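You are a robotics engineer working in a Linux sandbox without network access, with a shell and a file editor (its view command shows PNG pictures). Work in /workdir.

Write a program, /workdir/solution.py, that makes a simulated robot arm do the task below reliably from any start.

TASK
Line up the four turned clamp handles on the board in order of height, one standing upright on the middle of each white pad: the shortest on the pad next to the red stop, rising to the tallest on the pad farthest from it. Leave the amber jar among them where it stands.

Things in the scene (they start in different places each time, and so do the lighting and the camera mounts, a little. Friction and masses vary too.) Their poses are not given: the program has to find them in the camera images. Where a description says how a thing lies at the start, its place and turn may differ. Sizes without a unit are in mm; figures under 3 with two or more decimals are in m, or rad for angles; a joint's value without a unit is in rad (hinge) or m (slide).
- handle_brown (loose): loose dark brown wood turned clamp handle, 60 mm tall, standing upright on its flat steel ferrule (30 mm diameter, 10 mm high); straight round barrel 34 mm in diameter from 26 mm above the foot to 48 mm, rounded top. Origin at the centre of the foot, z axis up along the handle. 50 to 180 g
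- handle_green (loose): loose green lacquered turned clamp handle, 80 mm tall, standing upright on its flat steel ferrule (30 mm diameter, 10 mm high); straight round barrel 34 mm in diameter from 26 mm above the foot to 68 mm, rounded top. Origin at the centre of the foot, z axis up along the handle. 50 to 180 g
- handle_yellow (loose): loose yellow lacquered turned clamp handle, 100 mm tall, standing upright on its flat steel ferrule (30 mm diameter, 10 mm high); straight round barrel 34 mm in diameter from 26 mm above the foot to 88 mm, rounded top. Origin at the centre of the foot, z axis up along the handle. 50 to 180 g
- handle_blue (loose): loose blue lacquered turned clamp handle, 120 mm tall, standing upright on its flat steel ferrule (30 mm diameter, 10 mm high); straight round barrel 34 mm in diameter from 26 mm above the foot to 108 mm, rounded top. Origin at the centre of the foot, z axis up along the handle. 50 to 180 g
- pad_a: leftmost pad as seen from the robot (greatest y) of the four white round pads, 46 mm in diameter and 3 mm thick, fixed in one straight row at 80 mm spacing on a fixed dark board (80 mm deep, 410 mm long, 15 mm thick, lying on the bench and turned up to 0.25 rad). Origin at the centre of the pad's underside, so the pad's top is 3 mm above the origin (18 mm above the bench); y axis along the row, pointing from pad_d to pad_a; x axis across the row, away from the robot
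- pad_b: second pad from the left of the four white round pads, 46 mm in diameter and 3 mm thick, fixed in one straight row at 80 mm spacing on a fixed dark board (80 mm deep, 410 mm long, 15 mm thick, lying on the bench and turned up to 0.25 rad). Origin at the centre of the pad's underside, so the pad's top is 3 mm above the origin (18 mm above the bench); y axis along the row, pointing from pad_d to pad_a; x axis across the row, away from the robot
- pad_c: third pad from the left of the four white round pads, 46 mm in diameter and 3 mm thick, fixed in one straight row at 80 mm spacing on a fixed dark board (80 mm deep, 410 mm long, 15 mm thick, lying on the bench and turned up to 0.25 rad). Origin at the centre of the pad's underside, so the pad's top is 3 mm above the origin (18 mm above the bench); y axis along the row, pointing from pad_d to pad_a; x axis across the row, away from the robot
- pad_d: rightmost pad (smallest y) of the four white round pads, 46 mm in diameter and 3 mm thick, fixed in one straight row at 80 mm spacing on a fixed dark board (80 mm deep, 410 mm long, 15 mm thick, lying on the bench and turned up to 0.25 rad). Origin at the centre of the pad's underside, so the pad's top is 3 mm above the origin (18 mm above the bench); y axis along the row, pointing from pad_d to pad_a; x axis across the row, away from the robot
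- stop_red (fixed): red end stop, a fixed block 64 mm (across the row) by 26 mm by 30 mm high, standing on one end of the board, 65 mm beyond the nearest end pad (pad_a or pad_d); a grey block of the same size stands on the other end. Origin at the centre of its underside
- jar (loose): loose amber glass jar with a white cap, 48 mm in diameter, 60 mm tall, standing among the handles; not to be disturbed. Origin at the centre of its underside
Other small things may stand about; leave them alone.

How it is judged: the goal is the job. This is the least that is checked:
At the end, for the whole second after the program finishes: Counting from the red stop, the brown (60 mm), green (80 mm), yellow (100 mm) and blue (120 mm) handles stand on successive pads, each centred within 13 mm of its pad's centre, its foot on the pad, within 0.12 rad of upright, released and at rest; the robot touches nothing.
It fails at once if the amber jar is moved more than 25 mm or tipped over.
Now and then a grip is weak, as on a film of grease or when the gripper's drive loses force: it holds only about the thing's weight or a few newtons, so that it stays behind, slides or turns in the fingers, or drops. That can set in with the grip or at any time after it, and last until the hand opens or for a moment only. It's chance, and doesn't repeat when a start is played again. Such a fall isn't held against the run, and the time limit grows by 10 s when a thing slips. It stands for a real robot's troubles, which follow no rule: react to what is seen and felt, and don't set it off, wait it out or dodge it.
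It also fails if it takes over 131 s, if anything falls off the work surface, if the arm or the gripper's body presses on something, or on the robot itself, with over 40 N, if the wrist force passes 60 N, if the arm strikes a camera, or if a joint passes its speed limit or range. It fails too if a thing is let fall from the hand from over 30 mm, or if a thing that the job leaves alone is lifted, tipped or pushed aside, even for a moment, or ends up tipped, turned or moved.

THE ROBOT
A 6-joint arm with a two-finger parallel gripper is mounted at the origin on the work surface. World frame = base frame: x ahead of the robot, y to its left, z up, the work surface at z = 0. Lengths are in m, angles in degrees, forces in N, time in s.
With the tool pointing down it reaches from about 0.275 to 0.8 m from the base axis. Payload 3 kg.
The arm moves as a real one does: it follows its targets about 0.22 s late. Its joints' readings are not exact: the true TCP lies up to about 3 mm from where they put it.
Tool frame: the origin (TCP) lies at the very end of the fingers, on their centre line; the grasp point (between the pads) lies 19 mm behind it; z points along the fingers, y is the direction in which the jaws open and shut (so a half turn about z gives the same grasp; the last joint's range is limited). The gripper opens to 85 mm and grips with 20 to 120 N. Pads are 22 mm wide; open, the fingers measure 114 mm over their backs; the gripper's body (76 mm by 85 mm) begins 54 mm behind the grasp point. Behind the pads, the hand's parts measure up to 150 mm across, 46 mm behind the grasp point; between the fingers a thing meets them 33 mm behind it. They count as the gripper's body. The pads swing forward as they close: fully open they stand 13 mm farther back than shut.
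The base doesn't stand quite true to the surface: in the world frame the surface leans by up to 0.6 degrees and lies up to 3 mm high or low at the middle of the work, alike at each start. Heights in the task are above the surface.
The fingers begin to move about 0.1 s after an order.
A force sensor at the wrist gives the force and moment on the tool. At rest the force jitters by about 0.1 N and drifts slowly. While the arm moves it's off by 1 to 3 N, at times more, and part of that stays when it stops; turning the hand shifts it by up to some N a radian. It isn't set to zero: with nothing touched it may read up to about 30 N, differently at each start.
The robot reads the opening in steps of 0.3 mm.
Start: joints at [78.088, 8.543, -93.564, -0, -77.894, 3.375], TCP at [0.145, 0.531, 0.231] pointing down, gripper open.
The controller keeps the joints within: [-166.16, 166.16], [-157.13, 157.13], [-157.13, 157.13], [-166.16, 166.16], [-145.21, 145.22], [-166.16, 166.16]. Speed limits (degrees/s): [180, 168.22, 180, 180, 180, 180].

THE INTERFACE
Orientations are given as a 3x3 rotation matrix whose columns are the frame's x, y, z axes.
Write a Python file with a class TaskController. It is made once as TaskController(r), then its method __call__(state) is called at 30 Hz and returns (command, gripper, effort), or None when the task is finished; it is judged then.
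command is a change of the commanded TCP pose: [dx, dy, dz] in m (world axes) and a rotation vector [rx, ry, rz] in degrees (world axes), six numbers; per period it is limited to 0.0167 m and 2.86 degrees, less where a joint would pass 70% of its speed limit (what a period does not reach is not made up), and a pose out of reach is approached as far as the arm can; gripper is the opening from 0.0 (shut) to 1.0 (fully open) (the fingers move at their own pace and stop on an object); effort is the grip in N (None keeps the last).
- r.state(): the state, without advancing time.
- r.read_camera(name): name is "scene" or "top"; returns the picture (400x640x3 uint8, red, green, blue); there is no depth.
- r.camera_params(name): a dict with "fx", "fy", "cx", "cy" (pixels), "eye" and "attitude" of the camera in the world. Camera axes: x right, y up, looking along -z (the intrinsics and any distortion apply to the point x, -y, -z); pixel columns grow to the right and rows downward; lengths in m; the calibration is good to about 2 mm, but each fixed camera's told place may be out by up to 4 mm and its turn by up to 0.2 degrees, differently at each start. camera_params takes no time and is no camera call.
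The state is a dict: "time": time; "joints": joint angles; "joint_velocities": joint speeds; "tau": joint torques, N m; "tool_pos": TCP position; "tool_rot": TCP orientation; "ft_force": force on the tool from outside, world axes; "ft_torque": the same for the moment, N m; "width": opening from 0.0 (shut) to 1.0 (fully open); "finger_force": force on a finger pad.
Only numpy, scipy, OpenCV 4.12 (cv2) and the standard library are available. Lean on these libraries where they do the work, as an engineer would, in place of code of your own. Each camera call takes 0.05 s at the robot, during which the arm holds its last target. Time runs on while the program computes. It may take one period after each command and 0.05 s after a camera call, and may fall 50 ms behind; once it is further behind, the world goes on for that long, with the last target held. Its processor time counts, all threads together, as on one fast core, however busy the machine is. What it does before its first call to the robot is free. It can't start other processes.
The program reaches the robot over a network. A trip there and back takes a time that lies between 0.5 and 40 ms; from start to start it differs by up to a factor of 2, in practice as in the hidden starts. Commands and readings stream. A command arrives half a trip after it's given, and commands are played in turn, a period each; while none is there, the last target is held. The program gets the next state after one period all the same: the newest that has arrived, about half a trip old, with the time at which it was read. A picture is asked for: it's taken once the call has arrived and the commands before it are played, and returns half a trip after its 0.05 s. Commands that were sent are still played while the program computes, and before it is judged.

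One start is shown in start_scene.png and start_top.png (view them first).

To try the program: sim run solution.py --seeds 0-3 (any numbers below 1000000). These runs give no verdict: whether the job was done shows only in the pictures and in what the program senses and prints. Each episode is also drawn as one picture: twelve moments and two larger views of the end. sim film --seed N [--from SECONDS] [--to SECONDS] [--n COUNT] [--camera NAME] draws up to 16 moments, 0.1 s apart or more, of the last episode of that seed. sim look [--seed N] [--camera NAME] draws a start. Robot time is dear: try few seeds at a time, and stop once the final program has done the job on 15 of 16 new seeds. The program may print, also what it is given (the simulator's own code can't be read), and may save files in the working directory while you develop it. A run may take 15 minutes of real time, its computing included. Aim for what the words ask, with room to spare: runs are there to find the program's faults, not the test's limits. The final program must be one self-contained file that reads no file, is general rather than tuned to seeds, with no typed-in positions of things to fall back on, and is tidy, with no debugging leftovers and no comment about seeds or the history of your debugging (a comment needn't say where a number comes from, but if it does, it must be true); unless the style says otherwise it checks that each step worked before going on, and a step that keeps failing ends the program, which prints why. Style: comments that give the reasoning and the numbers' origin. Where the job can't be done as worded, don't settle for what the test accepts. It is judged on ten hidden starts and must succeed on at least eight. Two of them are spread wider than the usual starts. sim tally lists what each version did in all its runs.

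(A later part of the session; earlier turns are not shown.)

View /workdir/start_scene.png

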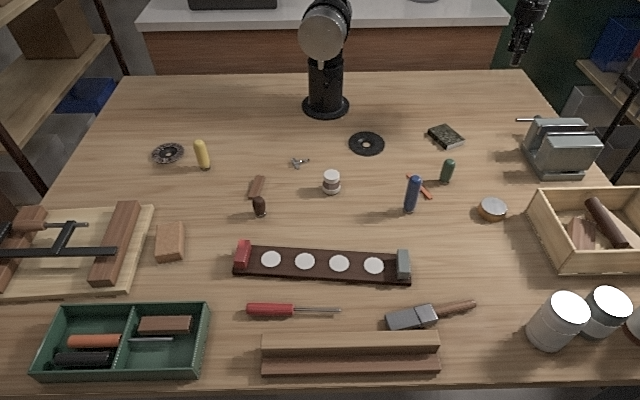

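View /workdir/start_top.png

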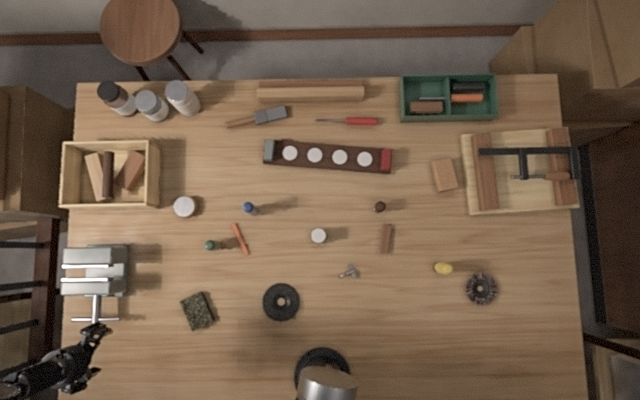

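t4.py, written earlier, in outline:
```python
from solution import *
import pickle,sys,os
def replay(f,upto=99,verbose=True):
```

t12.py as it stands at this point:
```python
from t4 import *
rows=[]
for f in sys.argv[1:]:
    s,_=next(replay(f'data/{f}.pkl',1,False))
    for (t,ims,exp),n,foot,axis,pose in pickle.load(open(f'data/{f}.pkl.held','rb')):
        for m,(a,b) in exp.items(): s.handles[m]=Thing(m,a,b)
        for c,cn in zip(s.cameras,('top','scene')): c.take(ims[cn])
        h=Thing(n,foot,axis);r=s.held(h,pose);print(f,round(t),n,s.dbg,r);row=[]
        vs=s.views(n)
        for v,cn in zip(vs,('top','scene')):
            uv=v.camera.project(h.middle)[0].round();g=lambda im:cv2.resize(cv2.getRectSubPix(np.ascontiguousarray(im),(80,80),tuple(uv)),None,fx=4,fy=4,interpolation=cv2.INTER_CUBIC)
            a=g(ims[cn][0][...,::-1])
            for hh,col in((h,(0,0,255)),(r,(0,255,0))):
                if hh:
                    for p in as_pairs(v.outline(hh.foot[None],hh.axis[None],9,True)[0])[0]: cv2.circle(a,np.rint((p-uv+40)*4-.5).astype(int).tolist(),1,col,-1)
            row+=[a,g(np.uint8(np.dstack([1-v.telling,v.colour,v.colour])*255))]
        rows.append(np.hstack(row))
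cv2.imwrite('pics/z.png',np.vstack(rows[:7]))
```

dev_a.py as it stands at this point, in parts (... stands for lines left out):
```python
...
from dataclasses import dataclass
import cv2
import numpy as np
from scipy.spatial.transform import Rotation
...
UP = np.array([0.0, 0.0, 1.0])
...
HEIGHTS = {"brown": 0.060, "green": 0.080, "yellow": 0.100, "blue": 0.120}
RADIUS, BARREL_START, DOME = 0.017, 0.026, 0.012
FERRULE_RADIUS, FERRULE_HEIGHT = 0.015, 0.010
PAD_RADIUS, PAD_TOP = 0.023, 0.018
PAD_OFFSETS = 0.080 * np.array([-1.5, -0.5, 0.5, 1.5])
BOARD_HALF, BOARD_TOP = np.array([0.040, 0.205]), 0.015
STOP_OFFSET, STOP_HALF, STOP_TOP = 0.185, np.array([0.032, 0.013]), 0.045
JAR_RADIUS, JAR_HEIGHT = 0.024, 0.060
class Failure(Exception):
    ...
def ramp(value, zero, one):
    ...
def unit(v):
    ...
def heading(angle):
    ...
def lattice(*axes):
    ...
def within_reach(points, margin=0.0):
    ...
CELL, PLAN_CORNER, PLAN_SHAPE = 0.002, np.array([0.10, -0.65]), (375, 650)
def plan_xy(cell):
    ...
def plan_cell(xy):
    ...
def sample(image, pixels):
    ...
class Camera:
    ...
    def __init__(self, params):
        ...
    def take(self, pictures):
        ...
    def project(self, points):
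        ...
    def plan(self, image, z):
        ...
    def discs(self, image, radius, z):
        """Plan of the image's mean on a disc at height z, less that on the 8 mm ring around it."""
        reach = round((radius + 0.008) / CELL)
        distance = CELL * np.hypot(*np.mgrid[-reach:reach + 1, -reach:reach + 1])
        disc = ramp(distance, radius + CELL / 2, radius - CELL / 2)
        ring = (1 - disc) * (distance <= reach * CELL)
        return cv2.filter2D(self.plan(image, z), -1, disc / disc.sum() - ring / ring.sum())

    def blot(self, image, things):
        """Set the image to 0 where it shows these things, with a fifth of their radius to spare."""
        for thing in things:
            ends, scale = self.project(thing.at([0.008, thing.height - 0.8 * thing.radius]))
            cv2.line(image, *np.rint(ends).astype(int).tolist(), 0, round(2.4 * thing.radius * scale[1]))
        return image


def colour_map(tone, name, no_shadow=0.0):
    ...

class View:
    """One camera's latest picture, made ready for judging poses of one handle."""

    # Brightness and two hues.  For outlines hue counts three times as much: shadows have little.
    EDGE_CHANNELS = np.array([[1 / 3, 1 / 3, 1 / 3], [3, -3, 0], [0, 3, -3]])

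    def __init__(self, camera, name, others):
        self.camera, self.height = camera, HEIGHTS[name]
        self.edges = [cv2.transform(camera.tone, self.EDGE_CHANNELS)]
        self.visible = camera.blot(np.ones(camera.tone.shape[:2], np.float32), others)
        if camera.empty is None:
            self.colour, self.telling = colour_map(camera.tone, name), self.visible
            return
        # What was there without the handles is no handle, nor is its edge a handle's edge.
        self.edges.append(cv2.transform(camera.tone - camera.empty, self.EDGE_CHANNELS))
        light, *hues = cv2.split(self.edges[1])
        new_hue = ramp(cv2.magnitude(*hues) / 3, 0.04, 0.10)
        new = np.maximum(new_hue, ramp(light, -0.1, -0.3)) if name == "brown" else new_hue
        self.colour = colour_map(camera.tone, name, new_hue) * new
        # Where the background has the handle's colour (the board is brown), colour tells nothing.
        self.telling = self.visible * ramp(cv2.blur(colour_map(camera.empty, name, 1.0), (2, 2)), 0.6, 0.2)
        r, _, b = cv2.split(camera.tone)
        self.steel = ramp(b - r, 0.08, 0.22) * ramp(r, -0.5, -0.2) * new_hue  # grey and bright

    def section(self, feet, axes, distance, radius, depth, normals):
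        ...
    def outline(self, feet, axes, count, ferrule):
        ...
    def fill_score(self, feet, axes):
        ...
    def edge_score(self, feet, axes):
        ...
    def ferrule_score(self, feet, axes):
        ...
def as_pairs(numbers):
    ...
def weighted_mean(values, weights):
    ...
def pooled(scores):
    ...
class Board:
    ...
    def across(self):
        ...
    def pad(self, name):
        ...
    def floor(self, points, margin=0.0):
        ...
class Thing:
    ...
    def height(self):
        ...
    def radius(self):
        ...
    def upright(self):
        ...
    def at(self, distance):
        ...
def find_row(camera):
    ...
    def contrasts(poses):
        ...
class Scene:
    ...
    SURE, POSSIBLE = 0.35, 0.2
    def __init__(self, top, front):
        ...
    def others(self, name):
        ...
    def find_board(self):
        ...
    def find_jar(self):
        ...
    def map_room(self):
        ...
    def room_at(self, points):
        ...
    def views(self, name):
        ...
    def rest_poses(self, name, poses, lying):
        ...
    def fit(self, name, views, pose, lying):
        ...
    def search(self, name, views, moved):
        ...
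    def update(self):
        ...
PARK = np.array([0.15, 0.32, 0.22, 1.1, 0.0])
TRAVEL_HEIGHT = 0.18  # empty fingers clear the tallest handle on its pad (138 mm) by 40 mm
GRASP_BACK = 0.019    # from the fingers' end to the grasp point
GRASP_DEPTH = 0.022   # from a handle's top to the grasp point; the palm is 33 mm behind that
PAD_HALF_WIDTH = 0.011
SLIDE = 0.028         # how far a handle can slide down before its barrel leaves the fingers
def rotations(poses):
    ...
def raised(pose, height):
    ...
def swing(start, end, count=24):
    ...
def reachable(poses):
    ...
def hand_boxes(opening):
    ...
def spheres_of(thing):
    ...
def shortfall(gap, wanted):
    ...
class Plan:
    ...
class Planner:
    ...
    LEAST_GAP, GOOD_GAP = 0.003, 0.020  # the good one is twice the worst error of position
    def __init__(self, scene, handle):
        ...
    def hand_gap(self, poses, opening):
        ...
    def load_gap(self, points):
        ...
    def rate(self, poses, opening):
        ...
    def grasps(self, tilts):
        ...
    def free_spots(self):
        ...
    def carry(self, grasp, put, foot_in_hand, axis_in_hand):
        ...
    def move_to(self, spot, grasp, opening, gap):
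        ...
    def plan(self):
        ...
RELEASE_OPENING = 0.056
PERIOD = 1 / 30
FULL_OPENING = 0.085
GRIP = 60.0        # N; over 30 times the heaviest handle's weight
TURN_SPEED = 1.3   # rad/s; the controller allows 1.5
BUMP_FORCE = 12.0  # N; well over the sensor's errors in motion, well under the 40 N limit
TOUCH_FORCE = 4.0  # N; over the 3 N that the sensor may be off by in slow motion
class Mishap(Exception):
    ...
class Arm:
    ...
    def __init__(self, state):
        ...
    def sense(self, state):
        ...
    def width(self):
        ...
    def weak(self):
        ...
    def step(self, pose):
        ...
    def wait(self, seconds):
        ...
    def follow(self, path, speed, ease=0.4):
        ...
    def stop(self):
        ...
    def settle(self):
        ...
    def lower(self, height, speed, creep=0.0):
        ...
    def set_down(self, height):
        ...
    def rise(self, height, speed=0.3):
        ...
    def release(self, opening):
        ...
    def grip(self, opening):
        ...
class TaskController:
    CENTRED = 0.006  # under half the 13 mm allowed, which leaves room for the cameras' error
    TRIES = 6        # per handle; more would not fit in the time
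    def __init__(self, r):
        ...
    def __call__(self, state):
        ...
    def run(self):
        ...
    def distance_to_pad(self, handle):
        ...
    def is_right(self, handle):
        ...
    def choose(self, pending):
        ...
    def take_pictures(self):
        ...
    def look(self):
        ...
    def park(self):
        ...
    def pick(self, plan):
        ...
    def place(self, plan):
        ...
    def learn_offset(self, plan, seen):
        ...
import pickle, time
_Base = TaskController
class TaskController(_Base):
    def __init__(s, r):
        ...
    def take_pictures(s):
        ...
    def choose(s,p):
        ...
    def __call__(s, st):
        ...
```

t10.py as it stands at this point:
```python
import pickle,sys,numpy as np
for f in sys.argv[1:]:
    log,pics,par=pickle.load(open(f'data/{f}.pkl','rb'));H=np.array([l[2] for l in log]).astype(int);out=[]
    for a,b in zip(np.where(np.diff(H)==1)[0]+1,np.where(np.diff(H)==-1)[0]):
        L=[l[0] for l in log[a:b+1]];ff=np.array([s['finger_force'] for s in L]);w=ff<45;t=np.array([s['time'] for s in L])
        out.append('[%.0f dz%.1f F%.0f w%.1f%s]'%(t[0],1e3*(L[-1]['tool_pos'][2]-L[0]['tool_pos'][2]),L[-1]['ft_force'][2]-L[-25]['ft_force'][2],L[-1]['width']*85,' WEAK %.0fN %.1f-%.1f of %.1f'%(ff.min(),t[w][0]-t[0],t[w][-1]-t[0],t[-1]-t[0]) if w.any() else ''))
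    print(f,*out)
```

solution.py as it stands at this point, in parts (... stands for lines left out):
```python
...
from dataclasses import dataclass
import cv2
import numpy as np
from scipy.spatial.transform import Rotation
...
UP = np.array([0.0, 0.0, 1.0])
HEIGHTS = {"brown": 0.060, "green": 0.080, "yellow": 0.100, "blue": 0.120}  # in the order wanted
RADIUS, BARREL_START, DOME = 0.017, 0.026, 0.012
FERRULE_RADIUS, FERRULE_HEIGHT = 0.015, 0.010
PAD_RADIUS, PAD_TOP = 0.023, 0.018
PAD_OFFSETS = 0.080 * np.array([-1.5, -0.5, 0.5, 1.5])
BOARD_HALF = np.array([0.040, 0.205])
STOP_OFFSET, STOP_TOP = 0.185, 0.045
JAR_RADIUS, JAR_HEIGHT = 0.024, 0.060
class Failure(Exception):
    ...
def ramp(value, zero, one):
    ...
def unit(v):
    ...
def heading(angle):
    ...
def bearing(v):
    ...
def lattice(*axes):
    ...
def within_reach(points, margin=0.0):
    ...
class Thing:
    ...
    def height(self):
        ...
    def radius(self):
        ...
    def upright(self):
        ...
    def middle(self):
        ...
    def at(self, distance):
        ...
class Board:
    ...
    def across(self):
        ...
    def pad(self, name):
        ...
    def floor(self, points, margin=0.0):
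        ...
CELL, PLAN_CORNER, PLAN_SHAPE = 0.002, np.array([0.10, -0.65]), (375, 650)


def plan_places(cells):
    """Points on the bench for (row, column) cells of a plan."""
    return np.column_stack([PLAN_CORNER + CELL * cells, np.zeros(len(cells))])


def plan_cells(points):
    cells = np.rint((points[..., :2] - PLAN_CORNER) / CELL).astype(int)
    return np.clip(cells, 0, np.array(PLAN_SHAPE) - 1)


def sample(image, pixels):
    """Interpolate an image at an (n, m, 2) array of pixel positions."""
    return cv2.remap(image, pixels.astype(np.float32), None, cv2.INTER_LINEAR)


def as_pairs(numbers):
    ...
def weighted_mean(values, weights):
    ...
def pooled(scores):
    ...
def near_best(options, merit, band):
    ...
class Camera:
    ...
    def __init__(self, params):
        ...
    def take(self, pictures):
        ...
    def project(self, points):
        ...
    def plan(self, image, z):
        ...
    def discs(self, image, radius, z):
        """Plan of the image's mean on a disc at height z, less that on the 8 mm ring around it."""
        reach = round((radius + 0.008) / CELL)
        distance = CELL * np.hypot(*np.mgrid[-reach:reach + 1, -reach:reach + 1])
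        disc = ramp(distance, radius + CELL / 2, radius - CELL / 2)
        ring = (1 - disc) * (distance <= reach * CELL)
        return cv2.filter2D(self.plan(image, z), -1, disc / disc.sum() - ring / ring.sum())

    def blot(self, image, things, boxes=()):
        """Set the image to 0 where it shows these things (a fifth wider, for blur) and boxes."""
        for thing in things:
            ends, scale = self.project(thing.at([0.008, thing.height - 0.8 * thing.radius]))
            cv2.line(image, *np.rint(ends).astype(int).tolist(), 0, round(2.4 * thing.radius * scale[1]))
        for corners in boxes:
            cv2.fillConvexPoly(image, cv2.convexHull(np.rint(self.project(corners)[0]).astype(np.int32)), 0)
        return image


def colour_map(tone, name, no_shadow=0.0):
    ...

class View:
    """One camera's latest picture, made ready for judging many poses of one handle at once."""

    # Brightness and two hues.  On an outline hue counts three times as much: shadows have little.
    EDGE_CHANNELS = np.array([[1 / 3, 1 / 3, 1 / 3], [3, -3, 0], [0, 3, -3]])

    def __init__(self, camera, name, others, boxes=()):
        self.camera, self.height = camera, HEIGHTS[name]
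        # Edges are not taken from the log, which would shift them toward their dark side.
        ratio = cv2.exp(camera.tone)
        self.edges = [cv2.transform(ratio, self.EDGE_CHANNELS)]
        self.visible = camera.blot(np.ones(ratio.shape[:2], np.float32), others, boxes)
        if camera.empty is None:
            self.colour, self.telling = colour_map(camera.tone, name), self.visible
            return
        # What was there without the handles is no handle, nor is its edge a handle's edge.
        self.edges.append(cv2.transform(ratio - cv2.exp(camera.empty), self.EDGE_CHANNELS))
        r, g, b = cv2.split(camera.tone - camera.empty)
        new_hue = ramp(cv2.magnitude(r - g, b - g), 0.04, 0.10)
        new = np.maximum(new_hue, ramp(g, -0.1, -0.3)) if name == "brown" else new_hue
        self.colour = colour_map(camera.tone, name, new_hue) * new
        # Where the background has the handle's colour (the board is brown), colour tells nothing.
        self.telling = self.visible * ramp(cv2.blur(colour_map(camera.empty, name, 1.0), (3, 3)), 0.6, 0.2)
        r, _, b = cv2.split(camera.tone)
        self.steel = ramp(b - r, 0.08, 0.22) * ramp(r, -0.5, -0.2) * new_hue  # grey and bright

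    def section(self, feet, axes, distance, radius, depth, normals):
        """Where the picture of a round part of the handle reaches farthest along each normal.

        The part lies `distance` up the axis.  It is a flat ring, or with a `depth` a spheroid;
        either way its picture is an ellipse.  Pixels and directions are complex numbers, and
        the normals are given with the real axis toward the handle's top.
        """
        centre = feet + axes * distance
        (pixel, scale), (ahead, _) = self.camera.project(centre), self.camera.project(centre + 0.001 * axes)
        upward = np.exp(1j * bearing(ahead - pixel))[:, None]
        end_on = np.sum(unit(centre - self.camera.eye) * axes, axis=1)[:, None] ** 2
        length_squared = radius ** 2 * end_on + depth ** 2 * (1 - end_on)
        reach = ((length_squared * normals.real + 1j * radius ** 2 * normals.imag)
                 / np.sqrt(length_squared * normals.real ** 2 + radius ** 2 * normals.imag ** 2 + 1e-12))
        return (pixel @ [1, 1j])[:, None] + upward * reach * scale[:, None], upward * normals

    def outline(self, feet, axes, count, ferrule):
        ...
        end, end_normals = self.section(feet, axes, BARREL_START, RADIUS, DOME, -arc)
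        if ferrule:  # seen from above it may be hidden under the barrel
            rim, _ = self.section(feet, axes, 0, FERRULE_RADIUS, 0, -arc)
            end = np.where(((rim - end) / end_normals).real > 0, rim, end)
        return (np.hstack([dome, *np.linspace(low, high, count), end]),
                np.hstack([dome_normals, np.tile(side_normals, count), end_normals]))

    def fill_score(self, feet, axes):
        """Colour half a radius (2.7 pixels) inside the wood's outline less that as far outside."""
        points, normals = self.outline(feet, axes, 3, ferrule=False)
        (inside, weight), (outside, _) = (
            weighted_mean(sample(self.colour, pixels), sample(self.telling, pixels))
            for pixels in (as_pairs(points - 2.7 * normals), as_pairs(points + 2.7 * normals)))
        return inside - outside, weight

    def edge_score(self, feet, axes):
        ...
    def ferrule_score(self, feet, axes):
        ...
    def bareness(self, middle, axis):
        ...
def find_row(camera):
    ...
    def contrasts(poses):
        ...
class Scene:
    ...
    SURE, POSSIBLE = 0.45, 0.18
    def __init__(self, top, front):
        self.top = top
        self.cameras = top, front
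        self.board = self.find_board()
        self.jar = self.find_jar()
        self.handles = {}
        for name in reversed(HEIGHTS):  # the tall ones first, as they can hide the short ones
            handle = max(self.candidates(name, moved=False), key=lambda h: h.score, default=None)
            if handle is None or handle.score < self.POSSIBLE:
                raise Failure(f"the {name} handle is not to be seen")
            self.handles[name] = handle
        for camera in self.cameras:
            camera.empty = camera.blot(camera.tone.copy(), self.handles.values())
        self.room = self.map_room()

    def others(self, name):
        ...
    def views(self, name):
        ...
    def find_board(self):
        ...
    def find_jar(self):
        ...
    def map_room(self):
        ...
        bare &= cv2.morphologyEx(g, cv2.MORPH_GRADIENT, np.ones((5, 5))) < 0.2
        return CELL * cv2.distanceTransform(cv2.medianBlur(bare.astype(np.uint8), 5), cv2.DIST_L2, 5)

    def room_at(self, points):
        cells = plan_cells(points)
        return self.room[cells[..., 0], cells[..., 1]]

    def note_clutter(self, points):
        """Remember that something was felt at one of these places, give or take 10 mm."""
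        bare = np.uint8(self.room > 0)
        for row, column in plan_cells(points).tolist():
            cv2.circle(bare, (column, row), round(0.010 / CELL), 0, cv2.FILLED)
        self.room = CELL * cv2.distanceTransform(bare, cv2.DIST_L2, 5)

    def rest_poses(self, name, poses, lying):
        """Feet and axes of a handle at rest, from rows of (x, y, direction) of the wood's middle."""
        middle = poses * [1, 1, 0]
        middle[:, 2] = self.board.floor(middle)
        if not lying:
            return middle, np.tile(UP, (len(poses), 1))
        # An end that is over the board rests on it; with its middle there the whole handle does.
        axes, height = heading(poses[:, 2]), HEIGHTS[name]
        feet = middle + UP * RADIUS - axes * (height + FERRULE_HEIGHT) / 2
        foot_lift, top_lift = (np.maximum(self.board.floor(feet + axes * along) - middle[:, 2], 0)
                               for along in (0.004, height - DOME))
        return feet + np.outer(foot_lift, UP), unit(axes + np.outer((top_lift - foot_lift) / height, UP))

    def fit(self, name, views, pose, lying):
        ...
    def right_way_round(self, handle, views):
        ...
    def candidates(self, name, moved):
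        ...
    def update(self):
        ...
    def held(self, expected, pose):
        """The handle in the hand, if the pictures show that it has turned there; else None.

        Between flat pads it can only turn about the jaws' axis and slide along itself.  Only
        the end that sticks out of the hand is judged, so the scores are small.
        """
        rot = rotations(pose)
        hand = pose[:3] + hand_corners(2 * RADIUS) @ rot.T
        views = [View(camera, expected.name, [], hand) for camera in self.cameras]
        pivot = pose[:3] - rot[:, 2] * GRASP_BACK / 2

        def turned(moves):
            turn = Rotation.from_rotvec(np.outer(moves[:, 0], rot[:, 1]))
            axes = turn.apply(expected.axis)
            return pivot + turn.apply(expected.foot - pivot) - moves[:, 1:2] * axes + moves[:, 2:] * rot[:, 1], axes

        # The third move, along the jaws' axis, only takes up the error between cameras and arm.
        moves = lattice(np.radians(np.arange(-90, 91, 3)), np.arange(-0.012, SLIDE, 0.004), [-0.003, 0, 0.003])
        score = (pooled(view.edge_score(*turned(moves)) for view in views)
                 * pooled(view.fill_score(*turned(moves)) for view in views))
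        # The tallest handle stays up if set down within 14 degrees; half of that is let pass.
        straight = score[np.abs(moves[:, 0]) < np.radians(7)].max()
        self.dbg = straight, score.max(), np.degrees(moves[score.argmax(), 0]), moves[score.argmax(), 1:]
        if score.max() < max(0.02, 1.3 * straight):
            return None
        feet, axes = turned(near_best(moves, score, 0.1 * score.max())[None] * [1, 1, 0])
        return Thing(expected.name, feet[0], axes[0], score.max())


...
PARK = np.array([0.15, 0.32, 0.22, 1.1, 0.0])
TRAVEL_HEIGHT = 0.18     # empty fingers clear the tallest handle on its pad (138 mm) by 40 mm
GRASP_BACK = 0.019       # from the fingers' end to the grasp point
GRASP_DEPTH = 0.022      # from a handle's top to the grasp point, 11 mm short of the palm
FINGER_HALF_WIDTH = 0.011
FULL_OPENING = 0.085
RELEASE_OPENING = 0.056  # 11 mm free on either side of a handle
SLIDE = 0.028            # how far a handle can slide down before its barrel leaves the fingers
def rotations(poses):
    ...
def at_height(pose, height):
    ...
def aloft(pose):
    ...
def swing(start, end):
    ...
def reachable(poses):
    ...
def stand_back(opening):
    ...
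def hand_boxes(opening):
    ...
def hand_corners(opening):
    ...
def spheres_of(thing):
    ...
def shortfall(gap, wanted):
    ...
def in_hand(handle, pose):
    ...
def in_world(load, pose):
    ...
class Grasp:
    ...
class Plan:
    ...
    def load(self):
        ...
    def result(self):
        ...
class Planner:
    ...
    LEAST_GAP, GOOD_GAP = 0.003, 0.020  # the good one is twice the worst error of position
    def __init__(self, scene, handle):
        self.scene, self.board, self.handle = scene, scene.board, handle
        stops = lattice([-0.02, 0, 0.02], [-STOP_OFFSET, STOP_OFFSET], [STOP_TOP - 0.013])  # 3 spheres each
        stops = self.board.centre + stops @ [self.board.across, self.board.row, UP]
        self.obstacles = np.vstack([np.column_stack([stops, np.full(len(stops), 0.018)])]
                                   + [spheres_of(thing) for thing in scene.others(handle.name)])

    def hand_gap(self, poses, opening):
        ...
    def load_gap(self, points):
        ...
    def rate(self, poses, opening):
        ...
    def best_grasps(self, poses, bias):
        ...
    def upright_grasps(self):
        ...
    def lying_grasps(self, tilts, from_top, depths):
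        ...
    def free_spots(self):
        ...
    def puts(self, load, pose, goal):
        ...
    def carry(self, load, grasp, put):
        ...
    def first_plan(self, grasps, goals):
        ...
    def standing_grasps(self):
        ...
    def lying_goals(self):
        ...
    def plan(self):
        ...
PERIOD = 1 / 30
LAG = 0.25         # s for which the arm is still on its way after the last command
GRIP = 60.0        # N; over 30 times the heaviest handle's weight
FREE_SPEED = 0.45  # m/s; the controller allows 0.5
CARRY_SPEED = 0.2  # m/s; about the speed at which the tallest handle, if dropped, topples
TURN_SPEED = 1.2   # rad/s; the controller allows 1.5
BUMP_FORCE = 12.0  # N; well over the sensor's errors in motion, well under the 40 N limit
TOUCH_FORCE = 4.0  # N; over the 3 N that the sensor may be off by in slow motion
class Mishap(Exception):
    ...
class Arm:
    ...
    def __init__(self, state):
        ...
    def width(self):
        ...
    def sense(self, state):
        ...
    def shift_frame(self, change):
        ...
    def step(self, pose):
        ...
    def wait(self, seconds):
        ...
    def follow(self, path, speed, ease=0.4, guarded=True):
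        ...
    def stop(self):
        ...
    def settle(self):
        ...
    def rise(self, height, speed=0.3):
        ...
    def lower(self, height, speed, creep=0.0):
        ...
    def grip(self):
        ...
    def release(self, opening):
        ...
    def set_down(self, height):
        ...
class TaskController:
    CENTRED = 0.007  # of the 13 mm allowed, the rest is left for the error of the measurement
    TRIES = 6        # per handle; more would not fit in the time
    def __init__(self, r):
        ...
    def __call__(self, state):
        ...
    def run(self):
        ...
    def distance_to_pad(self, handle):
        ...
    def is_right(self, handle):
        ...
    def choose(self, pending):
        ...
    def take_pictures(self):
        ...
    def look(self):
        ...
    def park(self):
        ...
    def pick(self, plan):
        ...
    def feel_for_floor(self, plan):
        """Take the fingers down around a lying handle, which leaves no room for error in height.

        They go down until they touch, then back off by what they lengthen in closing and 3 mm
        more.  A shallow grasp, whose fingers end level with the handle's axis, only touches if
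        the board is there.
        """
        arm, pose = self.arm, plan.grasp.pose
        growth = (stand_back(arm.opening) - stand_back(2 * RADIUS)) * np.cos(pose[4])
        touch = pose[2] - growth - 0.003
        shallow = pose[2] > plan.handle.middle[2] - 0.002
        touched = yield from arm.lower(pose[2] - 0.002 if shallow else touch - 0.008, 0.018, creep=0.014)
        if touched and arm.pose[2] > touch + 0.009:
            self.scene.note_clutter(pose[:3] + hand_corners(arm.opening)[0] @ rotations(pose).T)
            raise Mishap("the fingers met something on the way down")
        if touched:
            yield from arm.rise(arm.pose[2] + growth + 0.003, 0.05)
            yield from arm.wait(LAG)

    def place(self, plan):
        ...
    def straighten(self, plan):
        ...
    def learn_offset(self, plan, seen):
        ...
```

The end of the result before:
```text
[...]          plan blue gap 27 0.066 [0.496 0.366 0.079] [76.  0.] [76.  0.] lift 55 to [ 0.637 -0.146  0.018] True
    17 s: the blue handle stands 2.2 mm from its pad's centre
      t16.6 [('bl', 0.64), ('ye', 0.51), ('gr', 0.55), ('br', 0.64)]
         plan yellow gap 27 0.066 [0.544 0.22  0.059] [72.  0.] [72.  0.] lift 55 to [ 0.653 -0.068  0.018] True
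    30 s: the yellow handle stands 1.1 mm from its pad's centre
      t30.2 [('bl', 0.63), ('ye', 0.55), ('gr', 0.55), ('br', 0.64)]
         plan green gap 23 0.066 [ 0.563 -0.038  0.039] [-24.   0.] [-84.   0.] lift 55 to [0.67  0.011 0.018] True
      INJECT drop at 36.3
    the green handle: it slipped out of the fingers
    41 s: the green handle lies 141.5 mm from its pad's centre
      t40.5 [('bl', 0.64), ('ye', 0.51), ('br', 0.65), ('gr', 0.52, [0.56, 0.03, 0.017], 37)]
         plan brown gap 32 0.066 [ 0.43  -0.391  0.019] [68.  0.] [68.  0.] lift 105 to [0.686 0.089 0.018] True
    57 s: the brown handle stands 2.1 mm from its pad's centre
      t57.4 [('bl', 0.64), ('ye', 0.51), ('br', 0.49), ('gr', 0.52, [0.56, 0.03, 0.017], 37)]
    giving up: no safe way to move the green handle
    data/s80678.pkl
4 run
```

```bash
cd /workdir; python3 t12.py s85938 | cut -c1-200; cp pics/z.png pics/z2.png; cat > t15.py <<'E'
from t4 import *
for s,ims in replay('data/s80678.pkl',99,False): pass
h=s.handles['green'];P=Planner(s,h);print(h,s.jar,s.board)
old=P.rate
def rate(poses,o):
    c,g=old(poses,o);print(o,np.column_stack([np.degrees(poses[:,3:]),poses[:,2]*1e3,g*1e3,reachable(poses),c])[reachable(poses)&(np.abs(poses[:,3])<1)]);return c,g
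P.rate=rate;P.plan()
cv2.imwrite('pics/z.png',np.vstack([cv2.imread('pics/z2.png'),draw(s,ims,['green'],R=128,k=5)]))
E
python3 t15.py
```

View /workdir/pics/z.png

```text
s85938 67 green (np.float32(0.0984413), np.float32(0.1139379), np.float64(-9.0), array([-0.004, -0.003])) None
Thing(name='green', foot=array([0.529, 0.006, 0.017]), axis=array([0.795, 0.607, 0.   ]), score=np.float32(0.51656085)) Thing(name='jar', foot=array([0.54 , 0.062, 0.   ]), axis=array([0., 0., 1.]), score=np.float32(0.792267)) Board(centre=array([ 0.661, -0.028,  0.   ]), row=array([-0.204, -0.979, -0.   ]))
0.066 [[ 37.364  45.      8.778 -26.      1.        inf]
 [ 37.364  30.      6.5   -26.      1.        inf]]
0.05 [[ 37.364  45.      8.778 -26.      1.        inf]
 [ 37.364  30.      6.5   -26.      1.        inf]]
0.066 [[ 37.364   0.      1.    -26.      1.        inf]
 [ 37.364   0.     17.    -26.      1.        inf]
 [ 37.364   0.      1.    -26.      1.        inf]
 [ 37.364   0.     17.    -25.355   1.        inf]
 [ 37.364   0.      1.    -25.645   1.        inf]
 [ 37.364   0.     17.    -18.645   1.        inf]
 [ 37.364  20.      4.762 -26.      1.        inf]
 [ 37.364  20.     20.762 -26.      1.        inf]
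 [ 37.364  20.      4.762 -24.233   1.        inf]
 [ 37.364  20.     20.762 -20.015   1.        inf]
 [ 37.364  20.      4.762 -26.      1.        inf]
 [ 37.364  20.     20.762 -26.      1.        inf]
 [ 37.364 -20.      4.762 -26.      1.        inf]
 [ 37.364 -20.     20.762 -26.      1.        inf]
 [ 37.364 -20.      4.762 -26.      1.        inf]
 [ 37.364 -20.     20.762 -26.      1.        inf]
 [ 37.364 -20.      4.762 -17.928   1.        inf]
 [ 37.364 -20.     20.762 -13.616   1.        inf]]
0.05 [[ 37.364   0.      1.    -26.      1.        inf]
 [ 37.364   0.     17.    -26.      1.        inf]
 [ 37.364   0.      1.    -26.      1.        inf]
 [ 37.364   0.     17.    -25.355   1.        inf]
 [ 37.364   0.      1.    -25.645   1.        inf]
 [ 37.364   0.     17.    -18.645   1.        inf]
 [ 37.364  20.      4.762 -26.      1.        inf]
 [ 37.364  20.     20.762 -26.      1.        inf]
 [ 37.364  20.      4.762 -24.233   1.        inf]
 [ 37.364  20.     20.762 -20.015   1.        inf]
 [ 37.364  20.      4.762 -26.      1.        inf]
 [ 37.364  20.     20.762 -26.      1.        inf]
 [ 37.364 -20.      4.762 -26.      1.        inf]
 [ 37.364 -20.     20.762 -26.      1.        inf]
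 [ 37.364 -20.      4.762 -26.      1.        inf]
 [ 37.364 -20.     20.762 -26.      1.        inf]
 [ 37.364 -20.      4.762 -20.203   1.        inf]
 [ 37.364 -20.     20.762 -13.71    1.        inf]]
```

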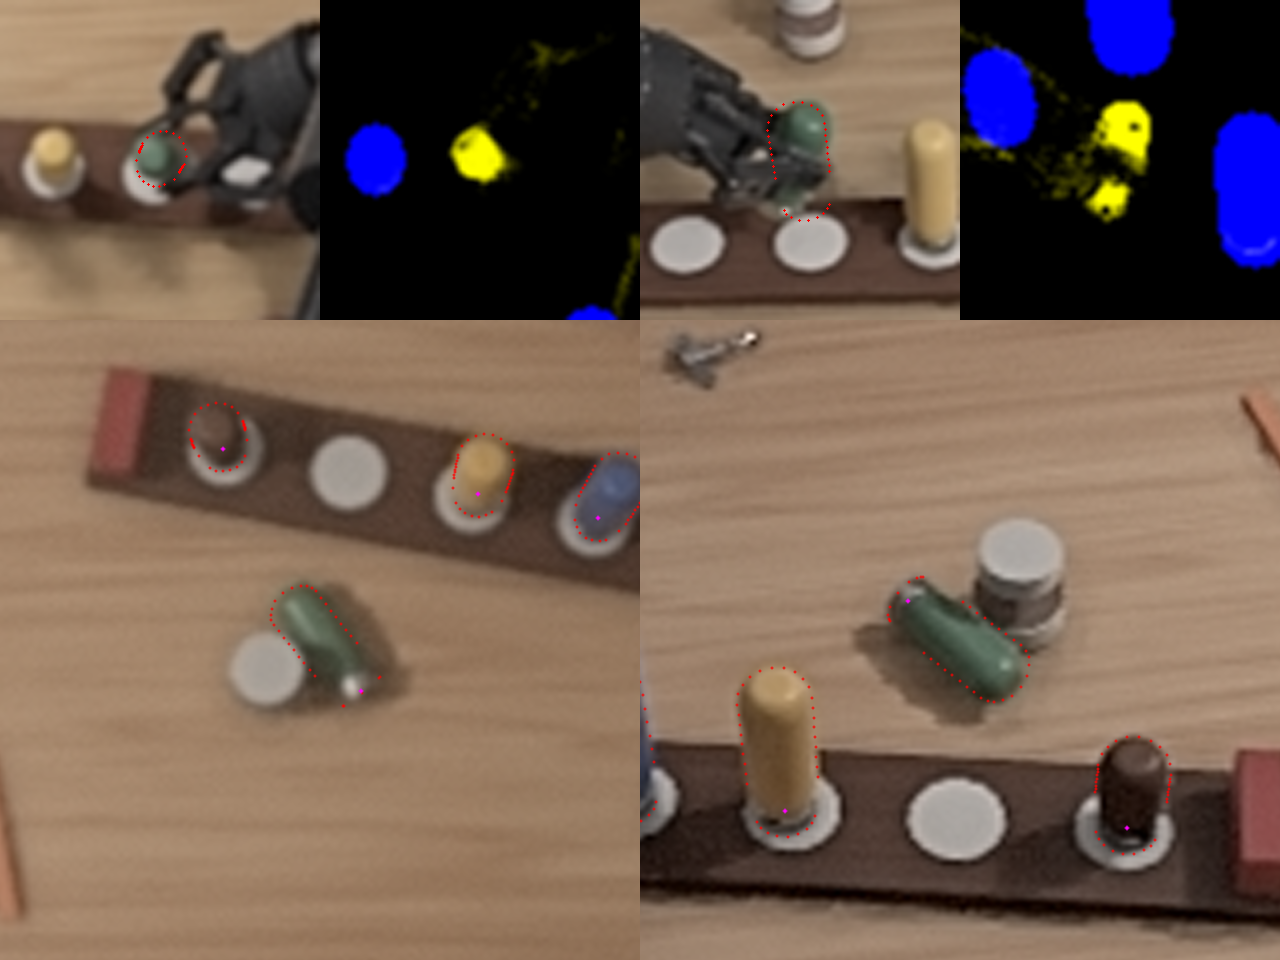

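```bash
cd /workdir; python3 - <<'E'
s=open('solution.py').read()
def rep(a,b):
    global s
    assert s.count(a)==1,(s.count(a),a); s=s.replace(a,b)
a=s.index('    def note_clutter');b=s.index('    def rest_poses(self')
s=s[:a]+s[b:]
rep("""        self.room = self.map_room()
""","""        self.room = self.map_room()
        self.felt = []  # places at which a finger came down on something unseen
""")
rep("""                                   + [spheres_of(thing) for thing in scene.others(handle.name)])""","""                                   + [spheres_of(thing) for thing in scene.others(handle.name)]
                                   + [np.append(place, 0.0) for place in scene.felt])""")
rep("""            self.scene.note_clutter(pose[:3] + hand_corners(arm.opening)[0] @ rotations(pose).T)
""","""            tips = lattice([0], [-arm.opening / 2, arm.opening / 2], [-stand_back(arm.opening)])
            self.scene.felt += list(arm.pose[:3] + tips @ rotations(pose).T)
""")
rep('''def plan_cells(points):
    cells = np.rint((points[..., :2] - PLAN_CORNER) / CELL).astype(int)
    return np.clip(cells, 0, np.array(PLAN_SHAPE) - 1)


''','')
rep("""        cells = plan_cells(points)
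""","""        cells = np.rint((points[..., :2] - PLAN_CORNER) / CELL).astype(int)
        cells = np.clip(cells, 0, np.array(PLAN_SHAPE) - 1)
""")
rep("def blot(self, image, things, boxes=()):","def blot(self, image, things):")
rep("these things (a fifth wider, for blur) and boxes.","these things, a fifth wider for the blur.")
rep("""        for corners in boxes:
            cv2.fillConvexPoly(image, cv2.convexHull(np.rint(self.project(corners)[0]).astype(np.int32)), 0)
""","")
rep("def __init__(self, camera, name, others, boxes=()):","def __init__(self, camera, name, others):")
rep("others, boxes)\n","others)\n")
rep('''    def section(self''','''    def mask_hand(self, boxes):
        """Leave out the pixels that show the hand: those within its boxes that are nearly black."""
        within = np.zeros_like(self.visible)
        for corners in boxes:
            cv2.fillConvexPoly(within, cv2.convexHull(np.rint(self.camera.project(corners)[0]).astype(np.int32)), 1)
        r, g, b = cv2.split(self.camera.tone)
        clear = 1 - within * ramp(g, -0.2, -0.5) * HANDX
        self.visible, self.telling = self.visible * clear, self.telling * clear

    def section(self''')
rep("""        views = [View(camera, expected.name, [], hand) for camera in self.cameras]
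""","""        views = [View(camera, expected.name, []) for camera in self.cameras]
        for view in views:
            view.mask_hand(hand)
""")
open('sol_x.py','w').write(s)
E
cat > t16.py <<'E'
import re
src=open('sol_x.py').read()
import pickle,numpy as np
for hx,cnt in (("(1-self.colour)",3),("(1-self.colour)",7),("1",7),("100",7)):
    G={'__name__':'solution'};exec(src.replace('* HANDX','* '+hx if hx!='100' else '* 0 - within').replace("self.outline(feet, axes, 3, ferrule=False)",f"self.outline(feet, axes, {cnt}, ferrule=False)"),G);print(hx,cnt)
    for f in ('s63296','s87873','s85938'):
        log,pics,par=pickle.load(open(f'data/{f}.pkl','rb'));cams=[G['Camera'](par[n]) for n in('top','scene')]
        for c,n in zip(cams,('top','scene')): c.take(pics[0][1][n])
        s=G['Scene'](*cams)
        for (t,ims,exp),n,foot,axis,pose in pickle.load(open(f'data/{f}.pkl.held','rb')):
            if n=='brown': continue
            for c,cn in zip(cams,('top','scene')): c.take(ims[cn])
            s.held(G['Thing'](n,foot,axis),pose);d=s.dbg;print('   ',f,round(t),n,'best %.2f ratio %.2f angle %.0f'%(d[1],d[1]/d[0],d[2]),d[3])
E
python3 t16.py
```

```text
(1-self.colour) 3
    s63296 64 green best 0.57 ratio 1.29 angle -24 [-0.004 -0.003]
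    s63296 82 green best 0.53 ratio 1.15 angle -21 [-0.008 -0.003]
    s63296 100 green best 0.56 ratio 1.00 angle -9 [-0.008  0.   ]
    s87873 47 yellow best 0.35 ratio 1.08 angle -27 [0.012 0.003]
    s87873 65 yellow best 0.33 ratio 1.00 angle 3 [-0.012 -0.003]
    s85938 67 green best 0.61 ratio 1.25 angle -15 [0. 0.]
(1-self.colour) 7
    s63296 64 green best 0.54 ratio 1.24 angle -18 [ 0.    -0.003]
    s63296 82 green best 0.54 ratio 1.22 angle -18 [ 0.    -0.003]
    s63296 100 green best 0.57 ratio 1.00 angle -6 [0.012 0.   ]
    s87873 47 yellow best 0.33 ratio 1.02 angle -87 [ 0.024 -0.003]
    s87873 65 yellow best 0.30 ratio 1.00 angle 6 [-0.012 -0.003]
    s85938 67 green best 0.59 ratio 1.21 angle -15 [0. 0.]
1 7
    s63296 64 green best 0.52 ratio 1.33 angle -21 [ 0.004 -0.003]
    s63296 82 green best 0.49 ratio 1.14 angle -18 [ 0.    -0.003]
    s63296 100 green best 0.59 ratio 1.00 angle -6 [0.012 0.   ]
    s87873 47 yellow best 0.32 ratio 1.08 angle -27 [0.016 0.003]
    s87873 65 yellow best 0.32 ratio 1.00 angle 3 [-0.012  0.   ]
    s85938 67 green best 0.53 ratio 1.26 angle -18 [-0.004  0.003]
100 7
    s63296 64 green best 0.10 ratio 1.85 angle -27 [0.02 0.  ]
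    s63296 82 green best 0.08 ratio 2.59 angle -27 [ 0.02  -0.003]
    s63296 100 green best 0.17 ratio 1.00 angle -6 [0.024 0.   ]
    s87873 47 yellow best 0.09 ratio 2.57 angle -27 [0.012 0.003]
    s87873 65 yellow best 0.04 ratio 1.00 angle -6 [-0.012  0.003]
    s85938 67 green best 0.10 ratio 1.22 angle -12 [-0.008  0.003]
```

```bash
cd /workdir; python3 - <<'E'
s=open('solution.py').read()
def rep(a,b):
    global s
    assert s.count(a)==1,(s.count(a),a); s=s.replace(a,b)
a=s.index('    def note_clutter');b=s.index('    def rest_poses(self')
s=s[:a]+s[b:]
rep("""        self.room = self.map_room()
""","""        self.room = self.map_room()
        self.felt = []  # places at which a finger may have come down on something unseen
""")
rep("""                                   + [spheres_of(thing) for thing in scene.others(handle.name)])""","""                                   + [spheres_of(thing) for thing in scene.others(handle.name)]
                                   + [np.append(place, 0.0) for place in scene.felt])""")
rep("""            self.scene.note_clutter(pose[:3] + hand_corners(arm.opening)[0] @ rotations(pose).T)
""","""            tips = lattice([0], [-arm.opening / 2, arm.opening / 2], [-stand_back(arm.opening)])
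            self.scene.felt += list(arm.pose[:3] + tips @ rotations(pose).T)
""")
rep('''def plan_cells(points):
    cells = np.rint((points[..., :2] - PLAN_CORNER) / CELL).astype(int)
    return np.clip(cells, 0, np.array(PLAN_SHAPE) - 1)


''','')
rep("""        cells = plan_cells(points)
""","""        cells = np.rint((points[..., :2] - PLAN_CORNER) / CELL).astype(int)
        cells = np.clip(cells, 0, np.array(PLAN_SHAPE) - 1)
""")
rep("def fill_score(self, feet, axes):","def fill_score(self, feet, axes, count=3):")
rep("self.outline(feet, axes, 3, ferrule=False)","self.outline(feet, axes, count, ferrule=False)")
rep("view.fill_score(*turned(moves))","view.fill_score(*turned(moves), count=7)")
rep("max(0.02, 1.3 * straight)","max(0.05, 1.15 * straight)")
open('solution.py','w').write(s)
E
cat > t17.py <<'E'
from solution import *
import pickle,glob,sys
from multiprocessing import Pool
def load(f):
    d=pickle.load(open(f,'rb'))
    return ({n:d[n][0] for n in('top','scene')},{n:d[n][1][:2] for n in('top','scene')}) if isinstance(d,dict) else (d[2],d[1][0][1])
def look(par,ims,fn):
    cams=[Camera(par[n]) for n in('top','scene')]
    for c,n in zip(cams,('top','scene')): c.take([fn(i) for i in ims[n]])
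    return Scene(*cams)
rng=np.random.default_rng(0);u8=lambda a:np.clip(a+rng.normal(0,1.5,a.shape),0,255).astype(np.uint8)
FN={'dark':lambda i:u8(i*.55),'bright':lambda i:u8(i*1.35),'cool':lambda i:u8(i*[.88,1,1.18]),'warm':lambda i:u8(i*[1.1,1,.8]),'haze':lambda i:u8(i*.8+32),'grey':lambda i:u8(i*.7+.3*i.mean(2,keepdims=True))}
def run(f):
    try: par,ims=load(f)
    except Exception: return None
    s=look(par,ims,lambda i:i);out=f[5:12]+' jar %.2f'%s.jar.score
    for c in s.cameras:c.empty=None
    for n,h in s.handles.items(): out+=' %s %.2f/%.2f'%(n[:2],h.score,max([x.score for x in s.candidates(n,False) if np.linalg.norm(x.foot-h.foot)>.02],default=0))
    for k,fn in FN.items():
        try:
            t=look(par,ims,fn);e={n:np.linalg.norm(t.handles[n].foot-h.foot) for n,h in s.handles.items()};e['jar']=np.linalg.norm(t.jar.foot-s.jar.foot)-.003;e['pad']=np.linalg.norm(t.board.pad('brown')-s.board.pad('brown'))
            bad={n:round(v*1e3) for n,v in e.items() if v>.004}
            if bad: out+=f'  {k}:{bad}'
        except Failure as e: out+=f'  {k}:{e}'
    return out
fs=[f for f in sorted(glob.glob('data/[prs]*.pkl'))]
seen={};
for f in fs:
    try: seen.setdefault(round(load(f)[0]['top']['eye'][0],6),f)
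    except Exception: pass
print('\n'.join(filter(None,Pool(4).map(run,list(seen.values())))))
E
python3 t17.py
```

```text
p179921 jar 0.78 bl 0.60/0.14 ye 0.54/0.00 gr 0.42/0.17 br 0.66/0.16
p179921 jar 0.80 bl 0.56/0.15 ye 0.45/0.00 gr 0.46/0.15 br 0.52/0.19
p179921 jar 0.74 bl 0.51/0.17 ye 0.50/0.15 gr 0.57/0.17 br 0.61/0.19
p179921 jar 0.79 bl 0.64/0.18 ye 0.48/0.10 gr 0.43/0.15 br 0.54/0.21
p179921 jar 0.73 bl 0.60/0.16 ye 0.51/0.09 gr 0.56/0.16 br 0.55/0.30
p179921 jar 0.74 bl 0.58/0.17 ye 0.50/0.12 gr 0.58/0.13 br 0.73/0.22
p179921 jar 0.69 bl 0.45/0.05 ye 0.50/0.16 gr 0.54/0.12 br 0.61/0.18
p179921 jar 0.79 bl 0.61/0.00 ye 0.48/0.14 gr 0.50/0.10 br 0.65/0.11
p179921 jar 0.74 bl 0.55/0.13 ye 0.53/0.08 gr 0.41/0.11 br 0.77/0.18
p179921 jar 0.79 bl 0.65/0.16 ye 0.50/0.00 gr 0.50/0.18 br 0.68/0.13
p179921 jar 0.80 bl 0.54/0.12 ye 0.54/0.10 gr 0.48/0.15 br 0.58/0.21
p179921 jar 0.77 bl 0.57/0.15 ye 0.55/0.15 gr 0.52/0.15 br 0.52/0.20
r05481. jar 0.78 bl 0.59/0.15 ye 0.50/0.07 gr 0.54/0.15 br 0.53/0.16
r25487. jar 0.69 bl 0.54/0.11 ye 0.54/0.11 gr 0.53/0.16 br 0.62/0.11
r68295. jar 0.76 bl 0.59/0.15 ye 0.51/0.18 gr 0.50/0.12 br 0.52/0.23
r76485. jar 0.78 bl 0.50/0.13 ye 0.51/0.16 gr 0.50/0.15 br 0.47/0.19  haze:the brown handle is not to be seen
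s53380. jar 0.71 bl 0.59/0.11 ye 0.54/0.15 gr 0.39/0.18 br 0.38/0.21  haze:the brown handle is not to be seen
s63296. jar 0.76 bl 0.59/0.14 ye 0.50/0.00 gr 0.53/0.14 br 0.49/0.14
s80678. jar 0.79 bl 0.47/0.12 ye 0.50/0.13 gr 0.56/0.12 br 0.62/0.16
s85504. jar 0.81 bl 0.48/0.17 ye 0.46/0.13 gr 0.55/0.11 br 0.56/0.22
s85938. jar 0.78 bl 0.68/0.15 ye 0.41/0.17 gr 0.54/0.14 br 0.60/0.22
s87873. jar 0.77 bl 0.55/0.13 ye 0.51/0.00 gr 0.57/0.13 br 0.59/0.19
```

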